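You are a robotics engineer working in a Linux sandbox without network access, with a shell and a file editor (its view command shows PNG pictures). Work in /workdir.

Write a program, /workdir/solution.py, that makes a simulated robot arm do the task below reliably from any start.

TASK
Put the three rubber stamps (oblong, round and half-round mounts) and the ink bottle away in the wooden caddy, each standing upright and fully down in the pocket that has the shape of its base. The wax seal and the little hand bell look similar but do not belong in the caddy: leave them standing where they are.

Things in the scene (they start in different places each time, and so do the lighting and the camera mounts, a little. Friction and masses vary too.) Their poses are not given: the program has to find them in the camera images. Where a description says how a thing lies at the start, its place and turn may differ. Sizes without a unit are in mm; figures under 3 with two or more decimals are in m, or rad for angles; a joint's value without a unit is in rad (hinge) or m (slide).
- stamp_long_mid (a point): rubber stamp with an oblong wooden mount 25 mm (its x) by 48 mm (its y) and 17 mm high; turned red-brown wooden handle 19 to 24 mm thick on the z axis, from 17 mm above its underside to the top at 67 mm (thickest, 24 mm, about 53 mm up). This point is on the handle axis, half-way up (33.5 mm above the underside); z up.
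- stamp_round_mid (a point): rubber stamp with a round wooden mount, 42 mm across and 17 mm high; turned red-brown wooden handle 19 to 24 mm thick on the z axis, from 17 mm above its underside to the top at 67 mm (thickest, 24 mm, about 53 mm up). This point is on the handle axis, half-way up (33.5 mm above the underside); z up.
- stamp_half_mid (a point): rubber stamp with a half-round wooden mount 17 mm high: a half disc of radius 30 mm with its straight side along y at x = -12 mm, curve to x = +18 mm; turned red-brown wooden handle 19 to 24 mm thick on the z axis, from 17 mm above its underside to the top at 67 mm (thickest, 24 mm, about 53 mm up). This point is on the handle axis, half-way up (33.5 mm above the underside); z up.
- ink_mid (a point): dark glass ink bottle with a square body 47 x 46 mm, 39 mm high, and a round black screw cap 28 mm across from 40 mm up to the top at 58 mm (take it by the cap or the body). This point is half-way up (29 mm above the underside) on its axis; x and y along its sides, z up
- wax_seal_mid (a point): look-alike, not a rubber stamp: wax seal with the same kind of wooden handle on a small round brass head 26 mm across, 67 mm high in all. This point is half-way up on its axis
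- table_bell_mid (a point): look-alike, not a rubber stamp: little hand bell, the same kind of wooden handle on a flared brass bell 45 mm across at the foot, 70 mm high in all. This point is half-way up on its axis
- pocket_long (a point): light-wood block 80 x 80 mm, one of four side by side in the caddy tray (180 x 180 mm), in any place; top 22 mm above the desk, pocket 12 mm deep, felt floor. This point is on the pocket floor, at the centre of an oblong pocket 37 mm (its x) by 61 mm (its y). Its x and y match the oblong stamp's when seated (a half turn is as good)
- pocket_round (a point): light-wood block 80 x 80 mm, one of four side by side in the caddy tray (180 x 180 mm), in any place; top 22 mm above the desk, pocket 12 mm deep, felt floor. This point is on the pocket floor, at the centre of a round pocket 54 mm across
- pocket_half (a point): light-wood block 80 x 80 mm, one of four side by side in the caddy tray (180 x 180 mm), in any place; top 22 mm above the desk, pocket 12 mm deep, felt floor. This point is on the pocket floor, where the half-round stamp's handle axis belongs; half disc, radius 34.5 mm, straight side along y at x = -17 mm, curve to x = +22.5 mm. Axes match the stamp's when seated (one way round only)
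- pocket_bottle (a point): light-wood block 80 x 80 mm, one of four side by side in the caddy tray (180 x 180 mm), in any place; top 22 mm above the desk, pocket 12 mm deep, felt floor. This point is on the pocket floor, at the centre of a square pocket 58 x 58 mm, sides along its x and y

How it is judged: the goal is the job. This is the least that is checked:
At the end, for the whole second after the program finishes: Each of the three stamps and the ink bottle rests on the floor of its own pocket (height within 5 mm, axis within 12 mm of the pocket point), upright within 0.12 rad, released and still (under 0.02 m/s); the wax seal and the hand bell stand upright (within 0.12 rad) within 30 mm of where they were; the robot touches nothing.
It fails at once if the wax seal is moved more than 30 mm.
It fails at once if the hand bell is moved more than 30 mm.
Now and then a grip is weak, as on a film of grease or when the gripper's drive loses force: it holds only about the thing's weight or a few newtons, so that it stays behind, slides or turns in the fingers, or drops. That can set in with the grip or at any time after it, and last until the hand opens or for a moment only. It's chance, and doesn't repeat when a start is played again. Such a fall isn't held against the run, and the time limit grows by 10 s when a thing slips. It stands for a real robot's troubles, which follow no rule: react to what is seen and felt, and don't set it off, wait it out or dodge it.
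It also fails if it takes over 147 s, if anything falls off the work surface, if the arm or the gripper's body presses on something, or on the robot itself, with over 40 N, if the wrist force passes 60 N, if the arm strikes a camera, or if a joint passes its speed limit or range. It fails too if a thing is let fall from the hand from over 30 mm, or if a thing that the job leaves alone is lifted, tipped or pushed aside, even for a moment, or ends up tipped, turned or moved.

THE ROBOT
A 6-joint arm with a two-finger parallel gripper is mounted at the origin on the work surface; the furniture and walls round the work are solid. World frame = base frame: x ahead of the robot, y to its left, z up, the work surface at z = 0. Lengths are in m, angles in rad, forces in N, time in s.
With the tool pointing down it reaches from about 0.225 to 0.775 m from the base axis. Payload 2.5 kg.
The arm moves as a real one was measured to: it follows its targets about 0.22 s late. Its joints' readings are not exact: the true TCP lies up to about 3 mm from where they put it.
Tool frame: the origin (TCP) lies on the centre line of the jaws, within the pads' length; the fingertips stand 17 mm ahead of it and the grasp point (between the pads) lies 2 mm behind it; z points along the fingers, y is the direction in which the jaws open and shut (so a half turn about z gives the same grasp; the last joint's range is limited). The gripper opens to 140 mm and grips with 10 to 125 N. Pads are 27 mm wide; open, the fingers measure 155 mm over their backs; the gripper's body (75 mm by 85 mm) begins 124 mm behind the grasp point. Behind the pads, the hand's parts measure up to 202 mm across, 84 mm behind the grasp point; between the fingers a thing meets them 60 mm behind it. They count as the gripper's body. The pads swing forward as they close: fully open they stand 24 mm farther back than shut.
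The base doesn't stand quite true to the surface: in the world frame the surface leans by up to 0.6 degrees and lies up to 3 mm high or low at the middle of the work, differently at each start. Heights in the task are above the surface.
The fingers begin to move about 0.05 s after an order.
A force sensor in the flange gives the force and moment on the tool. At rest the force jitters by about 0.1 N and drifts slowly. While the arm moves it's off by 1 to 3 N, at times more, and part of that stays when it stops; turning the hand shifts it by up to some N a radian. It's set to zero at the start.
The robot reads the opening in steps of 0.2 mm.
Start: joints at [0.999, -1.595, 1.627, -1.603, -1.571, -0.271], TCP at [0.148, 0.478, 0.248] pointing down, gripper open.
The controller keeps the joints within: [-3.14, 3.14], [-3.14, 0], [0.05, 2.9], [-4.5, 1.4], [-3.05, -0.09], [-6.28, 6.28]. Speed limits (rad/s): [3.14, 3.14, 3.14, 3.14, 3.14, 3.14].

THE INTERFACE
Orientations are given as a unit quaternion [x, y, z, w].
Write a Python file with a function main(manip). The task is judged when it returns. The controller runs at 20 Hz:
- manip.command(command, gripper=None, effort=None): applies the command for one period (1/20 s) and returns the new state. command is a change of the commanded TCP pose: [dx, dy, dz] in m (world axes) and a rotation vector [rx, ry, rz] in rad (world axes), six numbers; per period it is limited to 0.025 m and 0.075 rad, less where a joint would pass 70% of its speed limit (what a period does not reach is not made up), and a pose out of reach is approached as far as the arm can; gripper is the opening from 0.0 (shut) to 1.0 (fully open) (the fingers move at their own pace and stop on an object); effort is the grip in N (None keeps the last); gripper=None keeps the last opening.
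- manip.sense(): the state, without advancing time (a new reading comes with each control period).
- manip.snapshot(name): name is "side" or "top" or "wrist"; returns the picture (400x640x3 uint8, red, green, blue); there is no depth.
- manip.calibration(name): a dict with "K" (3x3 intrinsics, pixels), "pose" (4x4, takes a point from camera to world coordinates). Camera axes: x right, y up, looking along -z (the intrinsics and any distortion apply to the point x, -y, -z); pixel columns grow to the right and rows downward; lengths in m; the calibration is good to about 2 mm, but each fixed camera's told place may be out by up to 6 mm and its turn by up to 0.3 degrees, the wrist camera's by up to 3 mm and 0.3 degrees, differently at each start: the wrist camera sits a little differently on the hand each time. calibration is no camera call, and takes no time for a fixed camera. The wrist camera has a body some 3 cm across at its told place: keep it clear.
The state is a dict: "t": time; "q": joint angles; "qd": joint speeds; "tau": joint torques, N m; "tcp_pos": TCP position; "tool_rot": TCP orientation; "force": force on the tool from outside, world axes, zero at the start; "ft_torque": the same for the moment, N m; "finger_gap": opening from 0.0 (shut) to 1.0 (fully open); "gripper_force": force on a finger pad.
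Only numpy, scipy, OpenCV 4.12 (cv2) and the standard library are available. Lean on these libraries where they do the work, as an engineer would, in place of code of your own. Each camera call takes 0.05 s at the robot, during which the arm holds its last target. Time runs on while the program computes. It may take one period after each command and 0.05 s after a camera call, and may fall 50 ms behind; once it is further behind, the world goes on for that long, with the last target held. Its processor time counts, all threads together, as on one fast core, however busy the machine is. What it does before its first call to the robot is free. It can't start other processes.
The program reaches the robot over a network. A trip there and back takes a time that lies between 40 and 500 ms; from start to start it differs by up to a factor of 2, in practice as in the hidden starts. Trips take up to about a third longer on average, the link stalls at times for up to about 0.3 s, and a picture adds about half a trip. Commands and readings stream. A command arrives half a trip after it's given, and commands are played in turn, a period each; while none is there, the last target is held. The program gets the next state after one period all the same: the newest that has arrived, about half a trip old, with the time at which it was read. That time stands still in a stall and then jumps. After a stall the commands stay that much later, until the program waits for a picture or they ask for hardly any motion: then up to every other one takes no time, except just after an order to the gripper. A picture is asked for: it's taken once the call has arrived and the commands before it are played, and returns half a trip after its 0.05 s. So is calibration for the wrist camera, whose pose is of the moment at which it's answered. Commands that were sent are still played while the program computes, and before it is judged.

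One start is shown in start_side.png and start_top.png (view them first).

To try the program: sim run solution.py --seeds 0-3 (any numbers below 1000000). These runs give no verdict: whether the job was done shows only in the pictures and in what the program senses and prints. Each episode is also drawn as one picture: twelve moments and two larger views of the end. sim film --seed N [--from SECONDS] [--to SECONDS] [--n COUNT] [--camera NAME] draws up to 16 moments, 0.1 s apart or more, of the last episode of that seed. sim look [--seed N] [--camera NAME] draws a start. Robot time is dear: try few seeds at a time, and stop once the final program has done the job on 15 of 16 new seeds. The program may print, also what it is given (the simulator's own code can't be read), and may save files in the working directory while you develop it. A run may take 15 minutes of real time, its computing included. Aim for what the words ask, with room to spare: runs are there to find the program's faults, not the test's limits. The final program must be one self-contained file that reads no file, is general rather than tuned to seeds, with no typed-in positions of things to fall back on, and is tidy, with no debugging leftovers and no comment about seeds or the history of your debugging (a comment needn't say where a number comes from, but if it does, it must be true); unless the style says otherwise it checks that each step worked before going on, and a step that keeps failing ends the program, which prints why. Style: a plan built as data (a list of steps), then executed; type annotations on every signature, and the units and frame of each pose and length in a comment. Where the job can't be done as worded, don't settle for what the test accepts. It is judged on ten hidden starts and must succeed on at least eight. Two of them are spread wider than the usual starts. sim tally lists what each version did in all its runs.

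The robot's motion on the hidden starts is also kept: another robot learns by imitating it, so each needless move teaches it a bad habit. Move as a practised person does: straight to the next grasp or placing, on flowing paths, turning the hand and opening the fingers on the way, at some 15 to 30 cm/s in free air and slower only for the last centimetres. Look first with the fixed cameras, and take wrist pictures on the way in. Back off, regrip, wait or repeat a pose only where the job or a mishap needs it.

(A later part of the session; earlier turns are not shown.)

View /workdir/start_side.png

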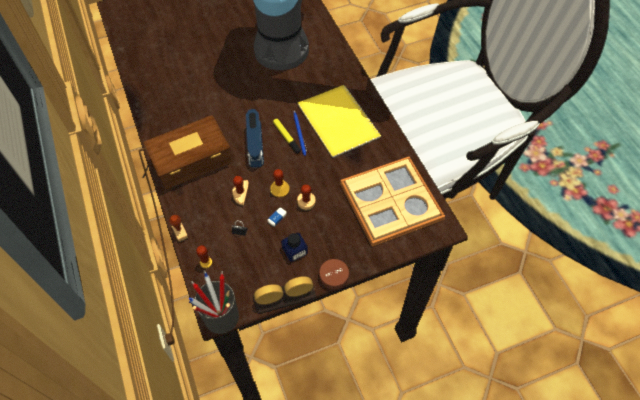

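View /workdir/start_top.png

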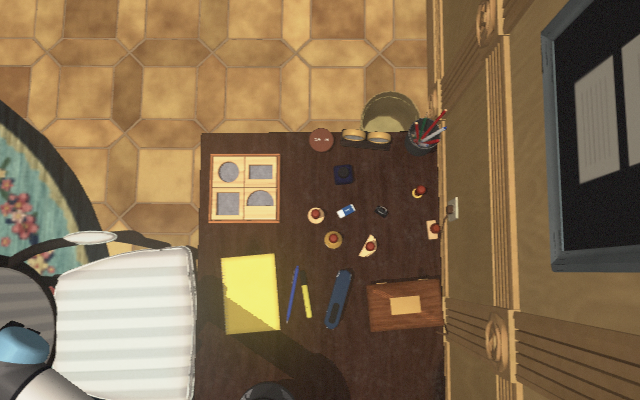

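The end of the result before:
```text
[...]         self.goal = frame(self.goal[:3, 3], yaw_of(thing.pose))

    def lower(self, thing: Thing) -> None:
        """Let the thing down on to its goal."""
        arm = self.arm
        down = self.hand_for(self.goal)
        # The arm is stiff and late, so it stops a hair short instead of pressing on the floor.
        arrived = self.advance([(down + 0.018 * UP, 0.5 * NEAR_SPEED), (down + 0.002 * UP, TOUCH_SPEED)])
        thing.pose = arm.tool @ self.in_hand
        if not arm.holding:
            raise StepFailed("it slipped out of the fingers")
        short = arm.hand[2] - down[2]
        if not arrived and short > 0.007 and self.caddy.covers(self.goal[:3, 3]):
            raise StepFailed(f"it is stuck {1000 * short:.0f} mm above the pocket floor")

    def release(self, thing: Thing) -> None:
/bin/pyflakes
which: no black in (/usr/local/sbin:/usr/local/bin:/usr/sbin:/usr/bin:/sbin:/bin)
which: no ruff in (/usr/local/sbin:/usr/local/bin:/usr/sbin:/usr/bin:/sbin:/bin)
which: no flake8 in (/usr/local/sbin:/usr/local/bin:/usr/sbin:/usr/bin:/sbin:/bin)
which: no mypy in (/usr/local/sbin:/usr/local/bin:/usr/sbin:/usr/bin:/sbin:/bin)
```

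```bash
cd /workdir && sed -n 1,640p solution.py
```

```bash
cd /workdir && sed -n 641,1300p solution.py
```

```text
"""Put three rubber stamps and an ink bottle away in their pockets in a wooden caddy.

The fixed cameras give a first map of the desk. From it a plan is built as a list of steps.
Every step checks its result; one that fails has steps put in front of the plan to mend it.

Units: m, rad, s and N; px where said. A Frame is a 4x4 matrix and, unless said otherwise,
takes a point from the named thing to the world (= robot base) frame. A thing's own frame has
its origin at the centre of its underside and z up its axis. A HandPose is (x, y, z, yaw, pitch,
roll) of the TCP in the world frame; all angles zero is fingers down, wrist camera towards +x.
"""
from __future__ import annotations

from collections import Counter
from collections.abc import Callable, Iterable, Sequence
from dataclasses import dataclass
from enum import Enum
from functools import cached_property
from typing import Any

import cv2
import numpy as np
from scipy import ndimage
from scipy.optimize import least_squares, linear_sum_assignment
from scipy.spatial.transform import Rotation

Array = np.ndarray
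Frame = np.ndarray
HandPose = np.ndarray
State = dict[str, Any]


class StepFailed(Exception):
    """A step did not have the result it was meant to have."""


# ---------------------------------------------------------------------------------- geometry

def frame(position: Sequence[float] = (0, 0, 0), yaw: float = 0, pitch: float = 0,
          roll: float = 0) -> Frame:
    """Frame at position (m), turned by yaw about z, then pitch about y, roll about x (rad)."""
    result = np.eye(4)
    result[:3, :3] = Rotation.from_euler("ZYX", (yaw, pitch, roll)).as_matrix()
    result[:3, 3] = position
    return result


def moved(pose: Frame, points: Array) -> Array:
    """Points (m) of the frame `pose`, expressed in its parent frame."""
    return np.asarray(points) @ pose[:3, :3].T + pose[:3, 3]


def shifted(pose: Frame, offset: Sequence[float]) -> Frame:
    """The pose moved by offset (m, parent frame)."""
    result = pose.copy()
    result[:3, 3] += offset
    return result


def yaw_of(pose: Frame) -> float:
    """Heading (rad) of the pose's x axis."""
    return float(np.arctan2(pose[1, 0], pose[0, 0]))


def tilt_of(pose: Frame) -> float:
    """Angle (rad) between the pose's z axis and the vertical."""
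    return float(np.arccos(np.clip(pose[2, 2], -1, 1)))


def wrap(angle: Array | float, period: float = 2 * np.pi) -> Array | float:
    """The equivalent angle (rad) nearest to zero."""
    return (angle + period / 2) % period - period / 2


def ramp(value: Array, zero: float, one: float) -> Array:
    """Soft threshold: 0 at `zero`, 1 at `one`."""
    return np.clip((value - zero) / (one - zero), 0, 1)


def tool_frame(hand: HandPose) -> Frame:
    """Tool frame of a hand pose."""
    return frame(hand[:3], hand[3], hand[4], hand[5] + np.pi)


def drawn_back(hand: HandPose, distance: float) -> HandPose:
    """The hand pose moved backwards along the fingers by a distance (m)."""
    return hand - np.r_[distance * tool_frame(hand)[:3, 2], 0, 0, 0]


def hand_pose(tool: Frame, near_yaw: float) -> HandPose:
    """Hand pose of a tool frame, its yaw within half a turn of near_yaw (rad)."""
    yaw, pitch, roll = Rotation.from_matrix(tool[:3, :3] * (1, -1, -1)).as_euler("ZYX")
    return np.array([*tool[:3, 3], near_yaw + wrap(yaw - near_yaw), pitch, roll])


# ------------------------------------------------------------------------------------ shapes

@dataclass(frozen=True, eq=False)
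class Part:
    """A convex piece of one colour. Later parts of a shape hide earlier ones."""
    colour: str
    points: Array  # corners, m, in the shape's frame
    sunk: float = 0.0  # m; if set, the points outline the floor of a recess this deep


Shape = Sequence[Part]


def circle(radius: float) -> Array:
    """Outline (m) of a disc about the origin."""
    angles = np.linspace(0, 2 * np.pi, 24, endpoint=False)
    return radius * np.c_[np.cos(angles), np.sin(angles)]


def oblong(size_x: float, size_y: float, corner: float = 0.0) -> Array:
    """Outline (m) of a rectangle about the origin, with corners of the given radius."""
    rim = circle(1.0) @ frame(yaw=np.pi / 24)[:2, :2] if corner else np.array(
        [(1, 1), (-1, 1), (-1, -1), (1, -1)])
    return rim * corner + np.sign(rim) * (size_x / 2 - corner, size_y / 2 - corner)


def half_disc(radius: float, centre_x: float, side_x: float) -> Array:
    """Outline (m) of a disc about (centre_x, 0), cut off along y at side_x."""
    end = np.arccos((side_x - centre_x) / radius)
    angles = np.linspace(-end, end, 19)
    return np.c_[centre_x + radius * np.cos(angles), radius * np.sin(angles)]


def prism(outline: Array, *heights: float) -> Array:
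    """Corners (m) of an outline repeated at the given heights."""
    return np.vstack([np.c_[outline, np.full(len(outline), z)] for z in heights])


def turned(*profile: tuple[float, float]) -> Array:
    """Corners (m) of a body of revolution given as (height, radius) pairs."""
    return np.vstack([prism(circle(radius), z) for z, radius in profile])


@dataclass(frozen=True, eq=False)
class Kind:
    """What a thing looks like, how it is held and where it belongs. Lengths: m, its own frame."""
    name: str
    shape: Shape
    marker: str  # the colour by which it is spotted
    symmetry: float  # rad; the smallest turn about z that leaves it the same, 0 if round
    pocket: Array | None = None  # outline of its pocket about the pocket point
    pocket_x: float = 0.0  # pocket point from the centre of the block
    grip: tuple[float, float] = (0.053, 0.024)  # TCP height and width gripped, standing
    side_grip: tuple[float, float] = (0.050, 0.024)  # the same when it has fallen over

    @property
    def points(self) -> Array:
        """All corners (m, own frame)."""
        return np.vstack([part.points for part in self.shape])

    @property
    def spot(self) -> Array:
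        """Middle (m, own frame) of the patch of marker colour."""
        return np.array([0, 0, 0.047 if self.marker == "red" else 0.025])

    def turns(self, step: float) -> Array:
        """Turns about z (rad), `step` apart, that cover all its distinct looks."""
        return np.arange(0, max(self.symmetry, step) - 1e-6, step)

    def twists(self, pose: Frame) -> list[Frame]:
        """The pose, and the same turned a little either way about its axis if that shows."""
        angles = (0, -0.15, 0.15, -0.3, 0.3) if self.symmetry else (0,)
        return [pose @ frame(yaw=angle) for angle in angles]


# The shapes are those that show in the pictures, which differ a little from the nominal sizes.
HANDLE = (Part("red", turned((0.017, 0.0098), (0.040, 0.0095))),
          Part("red", turned((0.040, 0.0095), (0.048, 0.0112), (0.054, 0.0119), (0.061, 0.0115),
                             (0.067, 0.007))))
NECKED_HANDLE = (Part("red", turned((0.017, 0.006), (0.030, 0.0055), (0.042, 0.0085))),
                 Part("red", turned((0.040, 0.0095), (0.048, 0.012), (0.054, 0.0124),
                                    (0.061, 0.0117), (0.067, 0.007))))
MOUNT = (0.002, 0.017)  # m, heights between which a stamp's mount is bare wood

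KINDS = (
    Kind("oblong stamp", (Part("pale", prism(oblong(0.0223, 0.0478, 0.002), *MOUNT)), *NECKED_HANDLE),
         "red", np.pi, oblong(0.037, 0.061)),
    Kind("round stamp", (Part("pale", prism(circle(0.021), *MOUNT)), *HANDLE),
         "red", 0.0, circle(0.027)),
    Kind("half-round stamp", (Part("pale", prism(half_disc(0.0304, -0.012, -0.0124), *MOUNT)), *HANDLE),
         "red", 2 * np.pi, half_disc(0.0345, -0.012, -0.017), pocket_x=0.012),
    Kind("ink bottle", (Part("blue", np.vstack([prism(oblong(0.046, 0.0454, 0.006), 0.001, 0.033),
                                               prism(circle(0.014), 0.039)])),
                        Part("black", turned((0.040, 0.0138), (0.057, 0.0138)))),
         "blue", np.pi / 2, oblong(0.058, 0.058), grip=(0.063, 0.028), side_grip=(0.024, 0.047)),
    Kind("wax seal", (Part("brass", turned((0, 0.013), (0.008, 0.013), (0.017, 0.010))), *HANDLE),
         "red", 0.0),
    Kind("hand bell", (Part("brass", turned((0, 0.0225), (0.003, 0.0225), (0.025, 0.010))),
                       Part("red", turned((0.025, 0.0098), (0.043, 0.0095))),
                       Part("red", HANDLE[1].points + (0, 0, 0.003))), "red", 0.0),
)

POCKET_FLOOR = 0.010  # m above the desk
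POCKET_DEPTH = 0.012  # m
BLOCK_PITCH = 0.082  # m between the centres of neighbouring blocks
TRAY = Part("tray", prism(oblong(0.180, 0.180), 0.0, 0.022))  # caddy frame: centre of underside

JAW_SPAN = 0.140  # m, fully open
FINGERTIP = 0.017  # m ahead of the TCP
WRIST_Z = -0.34  # m, tool frame: roughly where the arm's wrist joints are


def finger(gap: float, side: int) -> Shape:
    """One finger (side +1 or -1 along y) at a jaw gap (m), in the tool frame."""
    def piece(*sections: tuple[float, float, float, float]) -> Part:
        return Part("black", np.array([(x, side * y, z) for z, half, inner, outer in sections
                                       for x in (-half, half) for y in (inner, outer)]))
    pad = gap / 2
    return (piece((FINGERTIP, 0.0125, pad, pad + 0.008), (-0.048, 0.0125, pad, pad + 0.014)),
            piece((-0.034, 0.0135, pad + 0.006, pad + 0.020), (-0.055, 0.0135, pad + 0.003, pad + 0.022)),
            piece((-0.052, 0.014, pad + 0.004, pad + 0.036), (-0.090, 0.016, pad / 2 + 0.009, pad / 2 + 0.050),
                  (-0.126, 0.018, 0.013, 0.062)))


# ------------------------------------------------------------------------------------ vision

@dataclass(frozen=True)
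class Look:
    """How a colour shows, as weights on (log red, log green, log blue) relative to the desk."""
    borders: Sequence[Sequence[float]]  # on the step into it; one row comes to 1 at a clear border
    inside: Sequence[float]  # on the colour itself, with a constant last; below 0 rules it out


LIGHT, DARK = (0, 3.3, 0, 0), (0, -3.3, 0, 2.2)
LOOKS = {
    "red": Look([(4.0, -2.5, -1.5)], (8, -8, 0, 0.5)),
    "pale": Look([(-2.4, 4.3, -1.2), (2.8, 0, -2.8)], LIGHT),  # against the desk; against felt
    "brass": Look([(-2.0, 4.0, -1.4)], LIGHT),
    "tray": Look([(0, 2.5, -1.8)], (0, 3.3, 0, 1)),
    "felt": Look([(-1.6, -2.2, 3.8)], LIGHT),
    "blue": Look([(-2.0, 0, 2.0), (0, -0.8, 0)], DARK),  # against the desk; against the caddy
    "black": Look([(0, 3.0, -3.0), (-3.0, 3.0, 0), (0, -0.8, 0)], DARK),  # glass; desk; caddy
}


class View:
    """One picture with its camera model."""

    def __init__(self, image: Array, intrinsics: Array, camera: Frame) -> None:
        self.intrinsics = np.asarray(intrinsics)  # px
        self.camera = np.asarray(camera) * (1, -1, -1, 1)  # x right, y down, looking along z
        self.blind = np.zeros(image.shape[:2], np.uint8)  # 1 where something is in the way
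        # Colours are taken relative to the brown desk, which cancels exposure and tint.
        samples = image[::5, ::5].reshape(-1, 3).astype(np.float32)
        r, g, b = samples.T
        brown = (g > 0.52 * r) & (g < 0.78 * r) & (b > 0.65 * g) & (b < g) & (r < 240)
        desk = np.median(samples[brown] if brown.any() else samples, axis=0)
        table = np.log((np.arange(256)[:, None] + 4) / (desk + 4)).astype(np.float32)
        self.logs = cv2.GaussianBlur(cv2.LUT(image, table[None]), (3, 3), 0.7)

    @cached_property
    def colours(self) -> tuple[Array, Array, Array]:
        """For each pixel red / green, blue / green and green; all are 1 on the lit desk."""
        r, g, b = cv2.split(self.logs)
        return cv2.exp(r - g), cv2.exp(b - g), cv2.exp(g)

    def strength(self, colour: str) -> Array:
        """For each pixel, from 0 to 1, how much it looks like a handle, ink or felt."""
        red, blue, light = self.colours
        if colour == "red":
            return ramp(red, 1.05, 1.5) * ramp(light, 0.4, 0.6)
        if colour == "blue":
            return ramp(blue, 1.25, 1.75) * ramp(light, 1.4, 1.1)
        return (ramp(blue, 0.95, 1.25) * ramp(blue, 1.8, 1.55) * ramp(red, 0.98, 0.88)
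                * ramp(light, 0.7, 1.1))

    def bare_desk(self) -> Array:
        """Mask of the pixels that show nothing but desk, lit or in shadow."""
        red, blue, light = (cv2.blur(ratio, (3, 3)) for ratio in self.colours)
        return (0.84 < red) & (red < 1.15) & (0.87 < blue) & (blue < 1.22) & (light < 1.35)

    def contrast(self, colour: str, pixels: Array, outward: Array) -> tuple[Array, Array]:
        """At pixels (N x M x 2): how clear a border of the colour is, and how right its inside."""
        look = LOOKS[colour]
        inside = sample(self.logs, pixels - outward)
        step = inside - sample(self.logs, pixels + outward)
        return (np.maximum.reduce([step @ np.float32(weights) for weights in look.borders]),
                np.clip(inside @ np.float32(look.inside[:3]) + look.inside[3], 0, 1))

    def project(self, points: Array) -> Array:
        """Pixels of world points (m)."""
        rays = (points - self.camera[:3, 3]) @ self.camera[:3, :3] @ self.intrinsics.T
        return rays[..., :2] / np.maximum(rays[..., 2:], 0.01)

    def point_at(self, pixel: Array, height: float) -> Array:
        """World point (m) seen at a pixel, given its height."""
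        ray = self.camera[:3, :3] @ np.linalg.solve(self.intrinsics, (*pixel, 1.0))
        return self.camera[:3, 3] + ray * (height - self.camera[2, 3]) / ray[2]

    def scale(self, point: Array) -> float:
        """Pixels per metre at a world point (m)."""
        return float(self.intrinsics[0, 0] / max((point - self.camera[:3, 3]) @ self.camera[:3, 2], 0.01))

    def silhouette(self, shape: Shape, pose: Frame, margin: int) -> Array:
        """Mask of the shape at the pose, grown by margin (px)."""
        mask = np.zeros_like(self.blind)
        for part in shape:
            hull = cv2.convexHull(np.rint(self.project(moved(pose, part.points))).astype(np.int32))
            cv2.fillConvexPoly(mask, hull, 1)
        return cv2.dilate(mask, np.ones((2 * margin + 1,) * 2, np.uint8))

    def blobs(self, colour: str, height: float, areas: tuple[float, float]) -> list[Array]:
        """Centres (px) of the patches of a colour whose area (m^2, at a height in m) fits."""
        strength = cv2.blur(self.strength(colour), (3, 3)) * (self.blind == 0)
        found: list[Array] = []
        for level in (0.2, 0.4, 0.7):
            _, _, stats, centres = cv2.connectedComponentsWithStats(np.uint8(strength > level))
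            for area, centre in zip(stats[1:, cv2.CC_STAT_AREA], centres[1:]):
                if area < 12:
                    continue
                point = self.point_at(centre, height)
                scale = self.scale(point)
                new = all(np.hypot(*(centre - other)) > 0.02 * scale for other in found)
                if new and areas[0] < area / scale ** 2 < areas[1] and reachable(point):
                    found.append(centre)
< truncated lines 320-335 >
... the visible outline of one part."""
    colour: str
    points: Array  # m, world frame
    pixels: Array
    normals: Array  # unit, outward, in the picture


def outline(view: View, shape: Shape, pose: Frame, spacing: float = 3.0) -> list[Edge]:
    """Where the parts' borders should show in the view, as points `spacing` (px) apart."""
    edges, hulls = [], []
    for part in shape:
        corners = moved(pose, part.points)
        if part.sunk:  # only the floor that shows through the recess's mouth
            eye = view.camera[:3, 3]
            floor = corners[:, 2].mean()
            mouth = eye + (corners - eye + (0, 0, part.sunk)) * (
                (eye[2] - floor) / (eye[2] - floor - part.sunk))
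            _, seen = cv2.intersectConvexConvex(*(np.float32(1000 * c[:, :2])
                                                  for c in (corners, mouth)))
            if seen is not None:
                corners = prism(seen[:, 0] / 1000, floor)
        pixels = view.project(corners)
        order = cv2.convexHull(np.float32(pixels), returnPoints=False)[:, 0]
        after = np.roll(order, -1)
        sides = pixels[after] - pixels[order]
        lengths = np.hypot(*sides.T) + 1e-9
        normals = sides[:, ::-1] * (1, -1) / lengths[:, None]
        ends = np.cumsum(lengths)
        along = np.arange(spacing / 2, ends[-1], spacing)
        k = np.searchsorted(ends, along)
        back = ((ends[k] - along) / lengths[k])[:, None]
        points = corners[order[k]] * back + corners[after[k]] * (1 - back)
        edges.append(Edge(part.colour, points, view.project(points), normals[k]))
        hulls.append((normals, np.sum(normals * pixels[order], axis=1)))
    for i, edge in enumerate(edges):
        shown = np.ones(len(edge.points), bool)
        for j, (normals, offsets) in enumerate(hulls):
            if j > i or (j < i and shape[j].colour == edge.colour):
                shown &= (edge.pixels @ normals.T - offsets).max(axis=1) > (1.0 if j > i else 0.0)
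        edges[i] = Edge(edge.colour, edge.points[shown], edge.pixels[shown], edge.normals[shown])
    return [edge for edge in edges if len(edge.points)]


def agreement(view: View, edges: Sequence[Edge], shifts: Array) -> Array:
    """For each shift (px), up to 1, how much of the edges lies on borders of their colour.

    Short edges count for more than their length, so that one large part cannot decide alone.
    """
    total, count, whole = np.zeros(len(shifts)), np.zeros(len(shifts)), 1e-9
    for edge in edges:
        weight = max(len(edge.points), 6) ** -0.7
        pixels = edge.pixels[:, None] + shifts
        across = edge.normals[:, None] * max(1.2, 0.0013 * view.scale(edge.points[0]))
        shown = sample(view.blind, pixels, border=1) == 0
        border, inside = view.contrast(edge.colour, pixels, across)
        total += weight * np.sum(shown * ramp(border, 0.2, 1.0) * inside, axis=0)
        count += weight * shown.sum(axis=0)
        whole += weight * len(edge.points)
    return total / np.maximum(count, 0.4 * whole)


@dataclass
class Match:
    """A pose of a shape, and how well it agrees with a picture (up to 1)."""
    pose: Frame
    score: float


def search(view: View, shape: Shape, guesses: Iterable[Frame], radius: float) -> Match:
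    """The best of the guesses, each tried at level offsets of up to radius (m)."""
    best = Match(np.eye(4), -np.inf)
    for pose in guesses:
        origin = pose[:3, 3]
        scale = view.scale(origin)
        step = max(1.0, 0.0015 * scale)
        line = step * np.arange(-round(radius * scale / step), round(radius * scale / step) + 1)
        shifts = np.stack(np.meshgrid(line, line), axis=-1).reshape(-1, 2)
        scores = agreement(view, outline(view, shape, pose, 2 * step), shifts)
        if scores.max() > best.score:
            place = view.point_at(view.project(origin) + shifts[scores.argmax()], origin[2])
            best = Match(shifted(pose, place - origin), float(scores.max()))
    return best


def borders_near(view: View, edge: Edge, reach: int) -> tuple[Array, Array]:
    """Which edge points have a border of their colour within reach (px), and its pixel."""
    offsets = np.arange(-reach, reach + 0.1, 0.5)
    across = edge.normals[:, None]
    steps, _ = view.contrast(edge.colour, edge.pixels[:, None] + offsets[:, None] * across, across)
    peaks = np.clip(steps, 0, 1) * (steps >= ndimage.maximum_filter1d(steps, 5))
    best = (peaks * (1 - 0.6 * (offsets / reach) ** 2)).argmax(axis=1)  # clear, and near
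    height = steps[np.arange(len(steps)), best]
    weights = np.clip(steps - height[:, None] / 2, 0, None) * (abs(offsets - offsets[best, None]) <= 2)
    found = (height > 0.45) & (sample(view.blind, edge.pixels[None], border=1)[0] == 0)
    distance = weights @ offsets / (weights.sum(axis=1) + 1e-9)
    return found, edge.pixels + distance[:, None] * edge.normals


def refine(view: View, shape: Shape, pose: Frame, spread: Sequence[float],
           axes: Frame | None = None) -> Match:
    """Fit the shape's outline to the colour borders near it.

    spread: how far the pose is expected to be off along (m) and about (rad) the x, y and z of
    `axes`, which by default are the world's, through the shape's origin.
    """
    axes = frame(pose[:3, 3]) if axes is None else axes
    from_axes = np.linalg.inv(axes)
    free = np.flatnonzero(spread)

    def motion(amounts: Array) -> Frame:
        twist = np.zeros(6)
        twist[free] = amounts * np.take(spread, free)
        change = np.eye(4)
        change[:3, :3], change[:3, 3] = cv2.Rodrigues(twist[3:])[0], twist[:3]
        return axes @ change @ from_axes

    def misfit(amounts: Array, points: Array, borders: Array, normals: Array) -> Array:
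        off = np.sum((view.project(moved(motion(amounts), points)) - borders) * normals, axis=1)
        return np.r_[0.5 * np.sign(off) * np.sqrt(np.log1p(off ** 2)), amounts]  # Cauchy loss

    fit = np.zeros(len(free))
    for span in (0.004, 0.003, 0.002):  # m, how far a border is looked for
        change = motion(fit)
        rows = [np.empty((0, 7))]
        for edge in outline(view, shape, change @ pose):
            found, pixels = borders_near(view, edge, max(3, round(span * view.scale(pose[:3, 3]))))
            rows.append(np.c_[moved(np.linalg.inv(change), edge.points), pixels, edge.normals][found])
        fit = least_squares(misfit, fit, method="lm", ftol=1e-3,
                            args=np.hsplit(np.vstack(rows), (3, 5))).x
    return search(view, shape, [motion(fit) @ pose], 0)


def in_sight(view: View, shape: Shape, pose: Frame) -> bool:
    """Whether most of the shape's outline is in the picture and not hidden."""
    pixels = np.vstack([edge.pixels for edge in outline(view, shape, pose)])
    return bool(np.mean(sample(view.blind, pixels[None], border=1) == 0) > 0.8)


def aimed(view: View, pixel: Array, pose: Frame, spot: Array) -> Frame:
    """The pose moved, level, so that its point `spot` (m, own frame) shows at the pixel."""
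    point = moved(pose, spot)
    return shifted(pose, view.point_at(pixel, point[2]) - point)


# ------------------------------------------------------------------------------------- scene

ON_DESK = (0.01, 0.01, 0, 0, 0, 0.2)  # spread of a first guess for something standing level


@dataclass(eq=False)
class Thing:
    """One of the things on the desk, as last seen."""
    kind: Kind
    pose: Frame


@dataclass
class Caddy:
    """The tray and its four blocks."""
    pose: Frame
    seats: dict[Kind, Frame]  # each pocket point in the caddy's frame

    @property
    def shape(self) -> Shape:
        """The felt floors and the tray's outside."""
        return [*(Part("felt", moved(seat, prism(kind.pocket, 0)), POCKET_DEPTH)
                  for kind, seat in self.seats.items()), TRAY][::-1]

    def seat(self, kind: Kind) -> Frame:
        """World pose of a thing of this kind sitting in its pocket."""
        return self.pose @ self.seats[kind]

    def covers(self, point: Array) -> bool:
        """Whether a world point (m) is over the tray."""
        return bool(abs(moved(np.linalg.inv(self.pose), point)[:2]).max() < TRAY.points[:, 0].max())


def assign(names: Sequence[str], scores: Array, least: float) -> Array:
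    """For each name (row) its own candidate (column), so that the scores add up best."""
    if scores.shape[1] < len(names):
        raise StepFailed(f"too few candidates in sight for: {', '.join(names)}")
    rows, columns = linear_sum_assignment(scores, maximize=True)
    for name, score in zip(names, scores[rows, columns]):
        if score < least:
            raise StepFailed(f"nothing in sight looks like the {name}")
    return columns


def find_caddy(view: View) -> Caddy:
    """Find the four pockets by their felt, and fit the caddy to them."""
    kinds = [kind for kind in KINDS if kind.pocket is not None]
    patches = view.blobs("felt", POCKET_FLOOR, (0.0008, 0.005))
    matches = []
    for kind in kinds:
        floor = Part("felt", prism(kind.pocket, 0), POCKET_DEPTH)
        turns = [frame((0, 0, POCKET_FLOOR), yaw) for yaw in kind.turns(np.pi / 12)]
        matches.append([search(view, [floor], [aimed(view, patch, turn, np.zeros(3))
                                               for turn in turns], 0.008) for patch in patches])
    scores = np.array([[match.score for match in row] for row in matches])
    places = np.array([view.point_at(patch, POCKET_FLOOR) for patch in patches])
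    groups = [scores * (np.linalg.norm(places - place, axis=1) < 1.7 * BLOCK_PITCH) for place in places]
    together = max(groups, key=lambda group: group.max(axis=1).sum(), default=scores)
    picks = assign([f"pocket for the {kind.name}" for kind in kinds], together, 0.25)
    pockets = [row[pick].pose for row, pick in zip(matches, picks)]
    blocks = np.array([moved(pocket, (-kind.pocket_x, 0, 0)) for kind, pocket in zip(kinds, pockets)])
    centre = blocks.mean(axis=0)
    diagonals = (blocks - centre) @ (1, 1j, 0)
    pose = frame((*centre[:2], 0), np.angle(-np.sum(diagonals ** 4)) / 4)
    seats = {}
    for kind, pocket, block in zip(kinds, pockets, blocks):
        cell = np.sign(moved(np.linalg.inv(pose), block)[:2]) * BLOCK_PITCH / 2
        quarters = round((yaw_of(pocket) - yaw_of(pose)) / (np.pi / 2))
        seats[kind] = frame((*cell, POCKET_FLOOR), quarters * np.pi / 2) @ frame((kind.pocket_x, 0, 0))
    caddy = Caddy(pose, seats)
    match = refine(view, caddy.shape, pose, ON_DESK)
    if match.score < 0.3:
        raise StepFailed("the pockets in sight do not make up the caddy")
    return Caddy(match.pose, seats)


STRAY = 0.3  # m, how far from where it was lost a thing is looked for
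MARKER_AREA = {"red": (0.00015, 0.0016), "blue": (0.0004, 0.005)}  # m^2


def find_things(view: View) -> list[Thing]:
    """Find the six standing things, telling those with the same handle apart by their bases."""
    things = []
    for marker, areas in MARKER_AREA.items():
        kinds = [kind for kind in KINDS if kind.marker == marker]
        patches = view.blobs(marker, kinds[0].spot[2], areas)
        matches = [[refine(view, kind.shape, search(
            view, kind.shape, [aimed(view, patch, frame(yaw=yaw), kind.spot)
                               for yaw in kind.turns(np.pi / 12)], 0.008).pose, ON_DESK)
                    for patch in patches] for kind in kinds]
        scores = np.array([[match.score + tint_bonus(view, kind, match.pose) for match in row]
                           for kind, row in zip(kinds, matches)])
        picks = assign([kind.name for kind in kinds], scores, 0.1)
        things += [Thing(kind, row[pick].pose) for kind, row, pick in zip(kinds, matches, picks)]
    return things


def tint_bonus(view: View, kind: Kind, pose: Frame) -> float:
    """Score for the tint of the base: brass reflects less blue than wood."""
    red, blue, light = view.colours
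    base = (view.silhouette(kind.shape[:1], pose, 0) > 0) & (light > 1.5) & (red < 1.05)
    if kind.marker != "red" or not base.any():
        return 0.0
    blueness = np.median(blue[base]) - 0.75
    return float(np.clip(-blueness if kind.shape[0].colour == "brass" else blueness, -0.15, 0.15))


def align(view: View, caddy: Caddy) -> None:
    """Move a fixed camera's told place so that it sees the caddy where that is known to be."""
    match = search(view, caddy.shape, [caddy.pose], 0.03)
    if match.score > 0.3:
        view.camera = shifted(view.camera, caddy.pose[:3, 3] - match.pose[:3, 3])


def resting_poses(kind: Kind, tilt: float, support: float) -> list[Frame]:
    """Poses at a tilt (rad), facing every way, with the lowest corner at height `support` (m)."""
    headings = np.linspace(0, 2 * np.pi, 1 + round(23 * np.sin(tilt)), endpoint=False)
    spins = kind.turns(np.pi / 12 if tilt == 0 else np.pi / 4 if tilt < 1 else np.pi / 2)
    poses = [frame(yaw=heading, pitch=tilt) @ frame(yaw=spin) for heading in headings for spin in spins]
    points = kind.points
    return [shifted(pose, (0, 0, support - moved(pose, points)[:, 2].min())) for pose in poses]


def locate(view: View, thing: Thing, others: Sequence[Thing], caddy: Caddy) -> Match:
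    """Find a thing that has got away, whether it now stands, leans or lies."""
    kind = thing.kind
    taken = [moved(other.pose, other.kind.spot) for other in others if other.kind.marker == kind.marker]
    patches = [patch for patch in view.blobs(kind.marker, 0.03, MARKER_AREA[kind.marker])
               if np.hypot(*(view.point_at(patch, 0.03) - thing.pose[:3, 3])[:2]) < STRAY
               and all(np.hypot(*(patch - view.project(spot))) > 0.018 * view.scale(spot)
                       for spot in taken)]
    best = Match(thing.pose, 0.0)
    for tilt in (0, np.pi / 2, 1.8, 0.3, 0.6, 0.9, 1.25):  # the likelier first
        for patch in patches:
            support = caddy.pose[2, 3] + (POCKET_FLOOR + POCKET_DEPTH / 3) * caddy.covers(
                view.point_at(patch, 0.04))
            tries = [search(view, kind.shape, [aimed(view, patch, pose, kind.spot)], 0.009)
                     for pose in resting_poses(kind, tilt, support)]
            for guess in sorted(tries, key=lambda match: -match.score)[:4]:
                match = refine_loose(view, kind, refine_loose(view, kind, guess.pose).pose)
                best = match if match.score > best.score else best
        if best.score > 0.85:
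            break
    return best


def refine_loose(view: View, kind: Kind, pose: Frame) -> Match:
    """Fit a thing that need not be standing level."""
    return refine(view, kind.shape, pose, (0.01, 0.01, 0.004, 0.15, 0.15, 0.15),
                  frame(moved(pose, (0, 0, 0.03))))


CELL = 0.005  # m, of a height map
LEVEL = 0.01  # m
LEVELS = 30


@dataclass
class HeightMap:
    """How high things reach above the desk, on a grid along world x and y."""
    corner: Array  # m, world frame: the first cell, on the desk
    heights: Array  # m above the desk
```

```text

    def cells(self, points: Array) -> Array:
        """Grid coordinates, in the first axis, of world points (m)."""
        return np.moveaxis((points - self.corner) / (CELL, CELL, LEVEL), -1, 0)

    def including(self, solids: Iterable[Array]) -> HeightMap:
        """The map with convex solids, each given by its corners (m, world frame), added."""
        heights = self.heights
        for points in solids:
            hull = cv2.convexHull(np.rint(self.cells(points)[1::-1].T).astype(np.int32))
            top = points[:, 2].max() - self.corner[2]
            heights = np.maximum(heights, cv2.fillConvexPoly(np.zeros_like(heights), hull, top))
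        return HeightMap(self.corner, heights)

    @cached_property
    def distances(self) -> Array:
        """For each cell and level, the distance (m) to the nearest cell that reaches above it."""
        return CELL * np.dstack([cv2.distanceTransform(np.uint8(self.heights < (level + 0.1) * LEVEL),
                                                       cv2.DIST_L2, 5) for level in range(LEVELS)])

    def room(self, points: Array) -> Array:
        """Level distance (m) from world points (m) to anything as high as they are."""
        return ndimage.map_coordinates(self.distances, self.cells(points), order=0, mode="nearest")

    def depth(self, points: Array) -> Array:
        """How far (m) world points (m) are below the top of what is at or right beside them."""
        tops = ndimage.map_coordinates(cv2.dilate(self.heights, None), self.cells(points)[:2],
                                       order=0, mode="nearest")
        return self.corner[2] + tops - points[..., 2]


def map_clutter(top: View, side: View, things: Sequence[Thing], caddy: Caddy) -> HeightMap:
    """All else in reach, walls too: a place is free only if a camera sees bare desk through it."""
    masks = [cv2.morphologyEx(cv2.medianBlur(np.uint8(~view.bare_desk()), 3), cv2.MORPH_CLOSE,
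                              np.ones((7, 7))) for view in (top, side)]
    for shape, pose in [([TRAY], caddy.pose), *((thing.kind.shape, thing.pose) for thing in things)]:
        masks[0][top.silhouette(shape, pose, 3) > 0] = 0
    regions, _ = ndimage.label(masks[0] == 0)  # the largest is the desk; others only look like it
    masks[0] = np.uint8(regions != 1 + np.bincount(regions.ravel())[1:].argmax())
    corner, size = np.array([0, -0.7, 0]), (180, 280)
    cells = corner + CELL * np.dstack([*np.indices(size), np.zeros(size)])
    solid, heights = np.ones(size, bool), np.zeros(size, np.float32)
    for level in range(LEVELS):
        for view, mask in zip((top, side), masks):
            solid &= sample(mask, view.project(cells + (0, 0, level * LEVEL)), border=1) > 0
        heights[solid] += LEVEL
    return HeightMap(corner, heights)


def hand_points(gap: float, leaning: bool) -> Array:
    """Points (m, tool frame) on the outside of the hand and, if it leans, of the wrist."""
    points = [part.points for side in (1, -1) for part in finger(gap, side)]
    points += [prism(oblong(0.075, 0.085), -0.126, -0.18),
               prism(oblong(0.03, 0.03) + (0.085, 0.022), -0.19)]  # the camera
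    if leaning:
        points += [prism(circle(0.06)[::3], -0.26), prism(circle(0.13)[::3], WRIST_Z)]
    return np.vstack(points)


def crowding(around: HeightMap, tools: Array, points: Array) -> Array:
    """For each tool Frame, a cost for its points' nearness to things and for awkward reach."""
    world = points @ tools[:, :3, :3].transpose(0, 2, 1) + tools[:, None, :3, 3]
    nearness = ramp(around.room(world - (0, 0, 0.01)), 0.035, 0.0)
    wrist = np.hypot(*(tools[:, :2] @ (0, 0, WRIST_Z, 1)).T)  # m from the base axis
    return np.sum(nearness ** 2, axis=1) + 20 * (ramp(wrist, 0.72, 0.8) + ramp(wrist, 0.3, 0.2))


def winding(yaw: Array | float) -> Array | float:
    """A cost for a hand yaw (rad) that winds the last joint far from the middle of its range."""
    return 0.2 * np.maximum(abs(yaw) - 1.5, 0) ** 2


# --------------------------------------------------------------------------------------- arm

PERIOD = 0.05  # s
TRAVEL_SPEED = 0.26  # m/s
NEAR_SPEED = 0.14  # m/s, lifting off and closing in
TOUCH_SPEED = 0.035  # m/s, the last centimetres
TURN_RATES = (1.3, 0.7, 0.7)  # rad/s in yaw, pitch and roll
GRIP_FORCE = 15.0  # N


class Arm:
    """Smooth motion, the gripper and the cameras."""

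    def __init__(self, manip: Any) -> None:
        self.manip = manip
        calibration = manip.calibration("wrist")
        self.state: State = manip.sense()
        self.intrinsics = calibration["K"]  # px
        self.camera_mount = np.linalg.inv(self.tool) @ calibration["pose"]  # camera to tool frame
        self.target = hand_pose(self.tool, 0.0)  # the pose last commanded
        self.opening = self.gap  # m, the jaw gap last commanded

    @property
    def tool(self) -> Frame:
        """Measured pose of the tool."""
        pose = frame(self.state["tcp_pos"])
        pose[:3, :3] = Rotation.from_quat(self.state["tool_rot"]).as_matrix()
        return pose

    @property
    def hand(self) -> HandPose:
        """Measured pose of the hand."""
        return hand_pose(self.tool, self.target[3])

    @property
    def gap(self) -> float:
        """Measured jaw gap (m)."""
        return self.state["finger_gap"] * JAW_SPAN

    @property
    def holding(self) -> bool:
        """Whether the jaws are told to shut and something keeps them apart."""
        return self.opening == 0 and self.gap > 0.008

    @property
    def upward_force(self) -> float:
        """Force (N) on the tool along world z; its zero drifts."""
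        return float(self.state["force"][2])

    def command(self, hand: HandPose) -> None:
        """Command a hand pose for one period."""
        turn = tool_frame(hand)[:3, :3] @ tool_frame(self.target)[:3, :3].T
        change = np.r_[hand[:3] - self.target[:3], Rotation.from_matrix(turn).as_rotvec()]
        self.state = self.manip.command(change, min(self.opening / JAW_SPAN, 1.0), GRIP_FORCE)
        self.target = hand

    def move(self, legs: Sequence[tuple[HandPose, float]],
             stop: Callable[[], bool] = lambda: False) -> bool:
        """Follow straight legs (end pose, speed in m/s), corners rounded; False if stopped."""
        poses = np.array([self.target, *(pose for pose, _ in legs)])
        steps = np.diff(poses, axis=0)
        durations = np.maximum(np.linalg.norm(steps[:, :3], axis=1) / [speed for _, speed in legs],
                               np.linalg.norm(steps[:, 3:] / TURN_RATES, axis=1))
        times = np.r_[0, np.cumsum(durations + 1e-6)]
        window = 7 if times[-1] > 0.2 else 3  # periods over which the speed changes
        clock = PERIOD * np.arange(1 - window // 2, np.ceil(times[-1] / PERIOD) + window // 2 + 1)
        path = np.array([np.interp(clock, times, column) for column in poses.T]).T
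        for hand in ndimage.uniform_filter1d(path, window, axis=0, mode="nearest"):
            self.command(hand)
            if stop():
                return False
        return True

    def arrive(self, across: float, along: float, stop: Callable[[], bool] = lambda: False) -> bool:
        """Let the lagging arm come within (m) of its target, level and in height."""
        for _ in range(30):
            lag = self.hand - self.target
            if np.hypot(*lag[:2]) + 0.05 * np.linalg.norm(lag[3:]) < across and abs(lag[2]) < along:
                return True
            self.command(self.target)
            if stop():
                return False
        self.target = self.hand  # part of the motion was out of reach
        raise StepFailed("the arm did not get to where it was sent")

    def set_jaws(self, opening: float) -> None:
        """Open or shut the jaws to a gap (m), giving them the time to get there."""
        self.opening = opening
        for _ in range(4):
            self.command(self.target)

    def fixed_view(self, name: str) -> View:
        """A picture from a fixed camera."""
        calibration = self.manip.calibration(name)
        view = View(self.manip.snapshot(name), calibration["K"], calibration["pose"])
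        self.state = self.manip.sense()
        return view

    def wrist_view(self) -> tuple[View, Frame]:
        """A wrist picture, taken as the arm runs in to its target, and the tool pose it is of."""
        self.arrive(0.005, 0.015)
        before = self.hand
        image = self.manip.snapshot("wrist")
        self.state = self.manip.sense()
        # The picture falls about midway between the two readings, and the arm is slowing down.
        tool = tool_frame(0.25 * before + 0.75 * self.hand)
        view = View(image, self.intrinsics, tool @ self.camera_mount)
        near, far = (view.silhouette(finger(self.gap, side), tool, 3) for side in (1, -1))
        handle = cv2.dilate(np.uint8(view.strength("red") > 0.3), np.ones((5, 5)))
        view.blind = near | (far & (1 - handle))  # a handle shows in front of the far finger
        return view, tool


# --------------------------------------------------------------------------------------- job

LOOK_BACK = 0.065  # m before the grasp at which the thing is looked at
PASS_HEIGHT = 0.125  # m, TCP height at which the empty fingers pass over everything
CARRY_HEIGHTS = (0.055, 0.07, 0.09)  # m, of a carried thing's underside
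HOVER = 0.032  # m above its goal at which a carried thing is looked at
JAW_PLAY = 0.028  # m by which the jaws open wider than what they take
BUMP_FORCE = 6.0  # N
LYING = 0.8  # rad of tilt beyond which a thing counts as fallen over
TURN_COST = 0.3  # per rad that the hand turns, on the scale of crowding()
MAX_FAILURES = 5  # for one thing
UP = np.array([0, 0, 1.0, 0, 0, 0])  # one metre up, as a change of HandPose


class Action(Enum):
    """What a step does; each is the Job method of that name."""
    APPROACH = "approach"
    GRASP = "grasp"
    CARRY = "carry"
    LOWER = "lower"
    RELEASE = "release"
    FINISH = "finish"
    FIND = "find"
    CARRY_ASIDE = "carry_aside"


@dataclass(frozen=True)
class Step:
    """One entry of the plan."""
    action: Action
    thing: Thing | None = None
    yaw: float | None = None  # rad, world frame: the hand's yaw for the grasp, if chosen ahead


PUT_AWAY = (Action.APPROACH, Action.GRASP, Action.CARRY, Action.LOWER, Action.RELEASE)
SET_DOWN = (Action.CARRY_ASIDE, Action.LOWER, Action.RELEASE)


def steps(thing: Thing, *actions: Action) -> list[Step]:
    """The actions as steps for one thing."""
    return [Step(action, thing) for action in actions]


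class Job:
    """What is known of the desk, and the actions that steps are made of."""

    def __init__(self, arm: Arm) -> None:
        self.arm = arm
        top, side = arm.fixed_view("top"), arm.fixed_view("side")
        self.caddy = find_caddy(top)
        self.things = find_things(top)
        align(side, self.caddy)
        self.clutter = map_clutter(top, side, self.things, self.caddy)
        self.map_checked = False  # whether the wrist camera has corrected the fixed ones' offset
        self.in_hand: Frame | None = None  # the held thing's pose in the tool frame
        self.goal = np.eye(4)  # where the held thing is to go
        self.failures: Counter[Thing | None] = Counter()

    # ---- the plan

    def plan(self) -> list[Step]:
        """Put away the things nearest the caddy first, which clears the way for the rest."""
        wanted = [thing for thing in self.things if thing.kind.pocket is not None]
        wanted.sort(key=lambda thing: np.linalg.norm(thing.pose[:3, 3] - self.caddy.pose[:3, 3]))
        plan = []
        for thing, yaw in zip(wanted, self.choose_yaws(wanted)):
            plan += [Step(Action.APPROACH, thing, yaw), *steps(thing, *PUT_AWAY[1:])]
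        return [*plan, Step(Action.FINISH)]

    def execute(self, plan: list[Step]) -> None:
        """Do the steps in turn. A step may return further steps, which come next."""
        while plan:
            step, *plan = plan
            try:
                arguments = [value for value in (step.thing, step.yaw) if value is not None]
                plan = (getattr(self, step.action.value)(*arguments) or []) + plan
            except StepFailed as failure:
                name = step.thing.kind.name if step.thing else "job"
                message = f"{step.action.value} {name}: {failure}"
                self.failures[step.thing] += 1
                if self.failures[step.thing] >= MAX_FAILURES:
                    raise StepFailed(f"{message} ({MAX_FAILURES} failures)") from failure
                print(f"{self.arm.state['t']:.1f} s: {message}")
                plan = self.remedy(step) + [later for later in plan if later.thing is not step.thing]

    def remedy(self, failed: Step) -> list[Step]:
        """The steps that take the place of a failed one and of the rest for that thing."""
        thing = failed.thing
        if thing is None:
            return [failed]
        if self.in_hand is None or not self.arm.holding:
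            return steps(thing, Action.FIND)
        if self.failures[thing] == 1 and self.caddy.covers(self.goal[:3, 3]):
            return steps(thing, Action.CARRY, Action.LOWER, Action.RELEASE)
        return steps(thing, *SET_DOWN, *PUT_AWAY)

    # ---- actions

    def approach(self, thing: Thing, yaw: float | None = None) -> None:
        """Bring the hand over the thing, opened and turned to yaw (rad) for it, and look at it."""
        arm, kind = self.arm, thing.kind
        standing = self.standing(thing)
        if standing:
            thing.pose = frame(thing.pose[:3, 3], yaw_of(thing.pose))
            grasp = self.grasp_pose(thing, self.choose_yaws([thing])[0] if yaw is None else yaw, 0)[0]
        else:
            grasp = self.choose_rescue(thing)
        arm.opening = self.grip_of(thing)[1] + JAW_PLAY
        self.travel(drawn_back(grasp, LOOK_BACK))
        view, _ = arm.wrist_view()
        guess = search(view, kind.shape, kind.twists(thing.pose), 0.025).pose
        match = (refine(view, kind.shape, guess, (0.01, 0.01, 0.003, 0, 0, 0.2)) if standing
                 else refine_loose(view, kind, guess))
        if match.score < (0.6 if standing else 0.5):
            raise StepFailed("it is not where it was last seen")
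        if not self.map_checked:
            self.shift_map(match.pose[:3, 3] - thing.pose[:3, 3])
        thing.pose = match.pose

    def grasp(self, thing: Thing) -> None:
        """Close in, grip, and see how the thing sits between the fingers."""
        arm = self.arm
        grasp, _ = self.grasp_pose(thing, *arm.target[3:5])
        if not self.advance([(drawn_back(grasp, 0.03), NEAR_SPEED), (grasp, 0.7 * NEAR_SPEED)]):
            raise StepFailed("the fingers bumped into something")
        arm.set_jaws(0.0)
        view, tool = arm.wrist_view()
        if abs(arm.gap - self.grip_of(thing)[1]) > 0.008:
            raise StepFailed(f"the jaws shut to {1000 * arm.gap:.0f} mm")
        guess = search(view, thing.kind.shape, [thing.pose], 0.008).pose
< truncated lines 316-361 >
....wrist_view()
        self.arm.target = self.arm.hand  # at rest and free: forget any motion that was cut short
        match = refine_loose(view, thing.kind, search(view, thing.kind.shape, [self.goal], 0.012).pose)
        thing.pose = match.pose
        if match.score < 0.25 or not (self.seated(thing) or self.standing(thing)):
            raise StepFailed("it does not sit as it should")
        if self.caddy.covers(self.goal[:3, 3]):
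            print(f"{self.arm.state['t']:.1f} s: {thing.kind.name} is in its pocket")

    def finish(self) -> list[Step]:
        """Lift the hand clear, and check that nothing in sight has left its pocket since."""
        self.arm.move([(self.raised(PASS_HEIGHT + 0.03), TRAVEL_SPEED)])
        view, _ = self.arm.wrist_view()
        for thing in self.things:
            if thing.kind.pocket is None:
                continue
            marked = [part for part in thing.kind.shape if part.colour == thing.kind.marker]
            if in_sight(view, marked, thing.pose) and search(view, marked, [thing.pose], 0.01).score < 0.4:
                self.failures[None] += 1
                if self.failures[None] >= MAX_FAILURES:
                    raise StepFailed(f"the {thing.kind.name} does not stay in its pocket")
                return [Step(Action.FIND, thing), Step(Action.FINISH)]
        return []

    def find(self, thing: Thing) -> list[Step]:
        """Look for a thing that got away, and return the steps that put it away from there."""
        arm = self.arm
        self.in_hand = None
        arm.opening = thing.kind.grip[1] + JAW_PLAY
        arm.move([(self.raised(PASS_HEIGHT), NEAR_SPEED)])
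        others = [other for other in self.things if other is not thing]
        for needed in (0.75, 0.65, 0.55):  # score; any but the first look is from a better place
            view, _ = arm.wrist_view()
            match = locate(view, thing, others, self.caddy)
            if match.score > needed and in_sight(view, thing.kind.shape, match.pose):
                thing.pose = match.pose
                break
            for name in ("side", "top"):
                if match.score < 0.5:
                    view = arm.fixed_view(name)
                    align(view, self.caddy)
                    match = max(match, locate(view, thing, others, self.caddy), key=lambda m: m.score)
            seen = match.score > 0.35
            thing.pose = match.pose if seen else thing.pose
            over = np.array([*moved(thing.pose, thing.kind.spot)[:2], 0, arm.target[3], 0, 0])
            over[:2] -= 0.045 * tool_frame(over)[:2, 0]  # so that it shows beyond the fingers
            self.travel(over + (PASS_HEIGHT if seen else arm.target[2] + 0.06) * UP)
        else:
            raise StepFailed("it is nowhere to be seen")
        if self.seated(thing):
            print(f"{arm.state['t']:.1f} s: {thing.kind.name} is in its pocket")
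            return []
        if self.standing(thing):
            return steps(thing, *PUT_AWAY)
        return steps(thing, Action.APPROACH, Action.GRASP, *SET_DOWN, *PUT_AWAY)

    # ---- what is known

    def surroundings(self, *without: Thing) -> HeightMap:
        """Height map of all on the desk but the given things."""
        solids = [moved(thing.pose, part.points) for thing in self.things if thing not in without
                  for part in thing.kind.shape]
        return self.clutter.including([*solids, moved(self.caddy.pose, TRAY.points)])

    def standing(self, thing: Thing) -> bool:
        """Whether the thing stands upright on the desk."""
        return tilt_of(thing.pose) < 0.12 and not self.caddy.covers(thing.pose[:3, 3])

    def seated(self, thing: Thing) -> bool:
        """Whether the thing stands upright on the floor of its pocket."""
        offset = thing.pose[:3, 3] - self.caddy.seat(thing.kind)[:3, 3]
        return tilt_of(thing.pose) < 0.12 and np.hypot(*offset[:2]) < 0.01 and offset[2] < 0.006

    def shift_map(self, offset: Array) -> None:
        """Move all that the fixed cameras saw by their offset (m) from the wrist camera."""
        self.map_checked = True
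        self.caddy.pose = shifted(self.caddy.pose, offset)
        self.clutter.corner = self.clutter.corner + offset
        for thing in self.things:
            thing.pose = shifted(thing.pose, offset)

    def check_hold(self, thing: Thing, view: View, tool: Frame) -> bool:
        """Measure again how the held thing hangs, as it may have slid or swung in the fingers."""
        shape = thing.kind.shape
        contrasting = [part for part in shape if part.colour != "pale"]  # wood hardly shows on wood
        thing.pose = tool @ self.in_hand
        pivot = shifted(tool, moved(thing.pose, (0, 0, self.grip_of(thing)[0])) - tool[:3, 3])

        def fitted(guess: Frame, spread: Sequence[float]) -> Match:
            guess = search(view, shape, thing.kind.twists(guess), 0).pose
            return refine(view, shape, guess, spread, pivot)
        best = fitted(thing.pose, (0.001, 0.001, 0.002, 0, 0.02, 0.1))
        if min(best.score, search(view, contrasting, [thing.pose], 0).score) < 0.8:
            guesses = [shifted(pivot @ frame(pitch=swing) @ np.linalg.inv(pivot) @ thing.pose,
                               (0, 0, -slide)) for slide in np.arange(-0.012, 0.017, 0.004)
                       for swing in np.arange(-0.72, 0.73, 0.12)]
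            slipped = fitted(search(view, shape, guesses, 0).pose,
                             (0.001, 0.001, 0.006, 0.01, 0.1, 0.1))
            drift = np.linalg.norm((best.pose - thing.pose)[:3, 3])
            if slipped.score > best.score + (0.1 if drift < 0.002 else -0.03):
                best = slipped
        if search(view, contrasting, [best.pose], 0).score < 0.35:
            return False
        thing.pose = best.pose
        self.in_hand = np.linalg.inv(tool) @ best.pose
        return True

    # ---- choosing poses

    def grip_of(self, thing: Thing) -> tuple[float, float]:
        """Height on the thing's axis at which it is gripped, and its width there (m)."""
        return thing.kind.grip if tilt_of(thing.pose) < LYING else thing.kind.side_grip

    def grasp_pose(self, thing: Thing, yaw: float, pitch: float) -> tuple[HandPose, float]:
        """Where the hand, at yaw and pitch (rad), grips the thing without touching anything else.

        Also returns how far (m) the TCP has to stay above the thing's axis for that.
        """
        height, width = self.grip_of(thing)
        lower = (0, 0.006, 0.012) if tilt_of(thing.pose) > LYING else (0,)  # m down the axis
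        hands = [np.r_[moved(thing.pose, (0, 0, height - down)), yaw, pitch, 0] for down in lower]
        if self.standing(thing):
            return hands[0], 0.0
        around = self.surroundings(thing)
        pads = [finger(width + JAW_PLAY, side)[0].points for side in (1, -1)]
        edges = np.vstack([np.linspace(pad[:4], pad[4:], 9) for pad in pads])
        rises = np.array([max(around.depth(moved(tool_frame(hand), edges)).max() + 0.004, 0)
                          for hand in hands])
        best = np.argmin(rises + 0.3 * np.array(lower))
        return hands[best] + rises[best] * UP, float(rises[best])

    def choose_yaws(self, order: Sequence[Thing]) -> list[float]:
        """Hand yaws (rad) for gripping standing things in turn, clear of others, turning least."""
        yaws = np.linspace(-np.pi, np.pi, 37)
        costs, hand_yaws, histories = np.zeros(1), self.arm.target[3:4], [[]]
        for index, thing in enumerate(order):
            around = self.surroundings(*order[:index + 1])
            points = hand_points(thing.kind.grip[1] + JAW_PLAY, leaning=False)
            position = moved(thing.pose, (0, 0, thing.kind.grip[0]))
            tools = np.array([tool_frame(np.r_[position, yaw, 0, 0]) for yaw in yaws])
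            turn = wrap(yaw_of(self.nearest_seat(thing)) - yaw_of(thing.pose))
            ways = costs + TURN_COST * abs(yaws[:, None] - hand_yaws)
            histories = [histories[way] + [yaw] for way, yaw in zip(ways.argmin(axis=1), yaws)]
            hand_yaws = yaws + turn
            costs = ways.min(axis=1) + crowding(around, tools, points) + winding(yaws) + winding(hand_yaws)
        return histories[costs.argmin()]

    def choose_rescue(self, thing: Thing) -> HandPose:
        """The roomiest grasp of a thing that leans, lies, or stands askew on the caddy.

        The jaws go across its axis. If it lies, the hand leans about half as far as it does,
        and will lean the other way when it has brought it upright.
        """
        now, tilt = self.arm.target[3], tilt_of(thing.pose)
        heading = np.arctan2(thing.pose[1, 2], thing.pose[0, 2])
        flips = (0, np.pi) if tilt > 0.12 else np.arange(0, 2 * np.pi, np.pi / 6)
        leans = (tilt - 1.05, tilt - 0.9, tilt - 0.75) if tilt > LYING else (0,)
        grasps = [self.grasp_pose(thing, now + wrap(heading + flip - now), max(lean, 0) * np.cos(flip))
                  for flip in flips for lean in leans]
        hands, rises = (np.array(values) for values in zip(*grasps))
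        if rises.min() > FINGERTIP + 0.005:
            raise StepFailed("there is no room for the fingers beside it")
        costs = crowding(self.surroundings(thing),
                         np.array([tool_frame(hand) for hand in hands]),
                         hand_points(self.grip_of(thing)[1] + JAW_PLAY, leaning=tilt > LYING))
        costs += TURN_COST * abs(hands[:, 3] - now) + winding(hands[:, 3])
        costs += 1000 * rises - 8 * abs(hands[:, 4])  # a deep grip, and the lean shared evenly
        return hands[costs.argmin()]

    def nearest_seat(self, thing: Thing) -> Frame:
        """Of the level poses in which the thing fits its pocket, the one least turned from now."""
        seat, yaw = self.caddy.seat(thing.kind), yaw_of(thing.pose)
        turn = wrap(yaw_of(seat) - yaw, thing.kind.symmetry) if thing.kind.symmetry else 0.0
        return frame(seat[:3, 3], yaw + turn)

    def choose_spot(self, thing: Thing) -> Frame:
        """A nearby pose on free desk in which the hand has room to stand the held thing."""
        around = self.surroundings(thing)
        line = np.linspace(-0.24, 0.24, 25)
        offsets = np.stack(np.meshgrid(line, line, [0.0]), axis=-1).reshape(-1, 3)
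        here = np.array([*self.arm.target[:2], self.caddy.pose[2, 3]])
        spot_costs = 5 * np.linalg.norm(offsets, axis=1) + 30 * ramp(around.room(here + offsets), 0.06, 0.03)
        options = []
        for yaw in np.arange(0, 2 * np.pi, np.pi / 8):
            hand = self.hand_for(frame(here, yaw))
            points = hand_points(self.arm.gap + JAW_PLAY, abs(hand[4]) > 0.3)
            tools = np.tile(tool_frame(hand), (len(offsets), 1, 1))
            tools[:, :3, 3] += offsets
            costs = (spot_costs + crowding(around, tools, points)
                     + TURN_COST * abs(hand[3] - self.arm.target[3]) + winding(hand[3]))
            options.append((costs.min(), frame(here + offsets[costs.argmin()], yaw)))
        return min(options, key=lambda option: option[0])[1]

    def hand_for(self, goal: Frame) -> HandPose:
        """The hand pose that puts the held thing at the goal; a slight lean is left uncorrected."""
        hand = hand_pose(goal @ np.linalg.inv(self.in_hand), self.arm.target[3])
        hand[4:] = np.where(abs(hand[4:]) < 0.06, 0, hand[4:])
        hand[:3] += goal[:3, 3] - (tool_frame(hand) @ self.in_hand)[:3, 3]
        return hand

    def choose_route(self, thing: Thing, goal: Array) -> tuple[Array, float]:
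        """A straight or gently bowed track (m, world x and y) to the goal, and a height (m) for it.

        Low is preferred: a thing that slips then has less far to fall.
        """
        around = self.surroundings(thing)
        start = thing.pose[:2, 3]
        share = np.linspace(0, 1, 25)[:, None]
        line = start + share * (goal[:2] - start)
        sideways = (goal[:2] - start)[::-1] * (1, -1) * 4 * share * (1 - share)
        width = np.hypot(*thing.kind.points[:, :2].T).max() + 0.02
        for height in CARRY_HEIGHTS if tilt_of(thing.pose) < 0.3 else ():
            for bow in (0, 0.05, -0.05, 0.1, -0.1, 0.15, -0.15):
                track = line + bow * sideways
                if around.room(np.c_[track, np.full(len(track), height - 0.018)]).min() > width:
                    return track - line, height
        return 0 * line, CARRY_HEIGHTS[-1]

    # ---- motions

    def raised(self, height: float) -> HandPose:
        """The hand drawn back along its fingers until the TCP is at least at the height (m)."""
        hand = self.arm.target
        fingers = tool_frame(hand)[:3, 2]
        rise = max(height - hand[2], 0.0)
        return hand - np.r_[fingers[:2] * min(rise / abs(fingers[2]), 0.05), -rise, 0, 0, 0]

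    def travel(self, end: HandPose) -> None:
        """Take the empty hand up, across and down to a pose."""
        self.arm.move([(self.raised(PASS_HEIGHT), 0.8 * TRAVEL_SPEED),
                       (end + max(PASS_HEIGHT + 0.01 - end[2], 0.01) * UP, TRAVEL_SPEED),
                       (end, NEAR_SPEED)])

    def transport(self, thing: Thing) -> tuple[View, Frame]:
        """Lift the held thing, take it to just above the goal, and take a wrist picture."""
        arm = self.arm
        down = self.hand_for(self.goal)
        bow, height = self.choose_route(thing, self.goal[:3, 3])
        start, end = arm.target.copy(), down.copy()
        start[2] = end[2] = down[2] + self.caddy.pose[2, 3] - self.goal[2, 3] + height
        route = np.linspace(start, end, len(bow)) + np.pad(bow, ((0, 0), (0, 4)))
        legs = [(start, NEAR_SPEED), *((hand, TRAVEL_SPEED) for hand in route[1:]),
                (down + HOVER * UP, NEAR_SPEED)]
        if arm.move(legs, stop=lambda: not arm.holding):
            seen = arm.wrist_view()
            if arm.holding:
                return seen
        thing.pose = arm.tool @ self.in_hand
        raise StepFailed("it slipped out of the fingers")

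    def advance(self, legs: Sequence[tuple[HandPose, float]]) -> bool:
        """Follow the legs to their end; on meeting resistance, ease off and return False."""
        arm = self.arm
        unloaded = arm.upward_force

        def bumped() -> bool:
            return arm.upward_force - unloaded > BUMP_FORCE
        if arm.move(legs, bumped) and arm.arrive(0.002, 0.005, bumped):
            return True
        arm.command(np.r_[arm.target[:2], min(arm.hand[2] + 0.001, arm.target[2] + 0.02), arm.target[3:]])
        return False


def main(manip: Any) -> None:
    """Survey the desk, plan, and execute the plan."""
    cv2.setNumThreads(1)
    try:
        job = Job(Arm(manip))
        job.execute(job.plan())
    except StepFailed as failure:
        print(f"Giving up: {failure}")
    else:
        print("Done: the three stamps and the ink bottle are in their pockets.")
```

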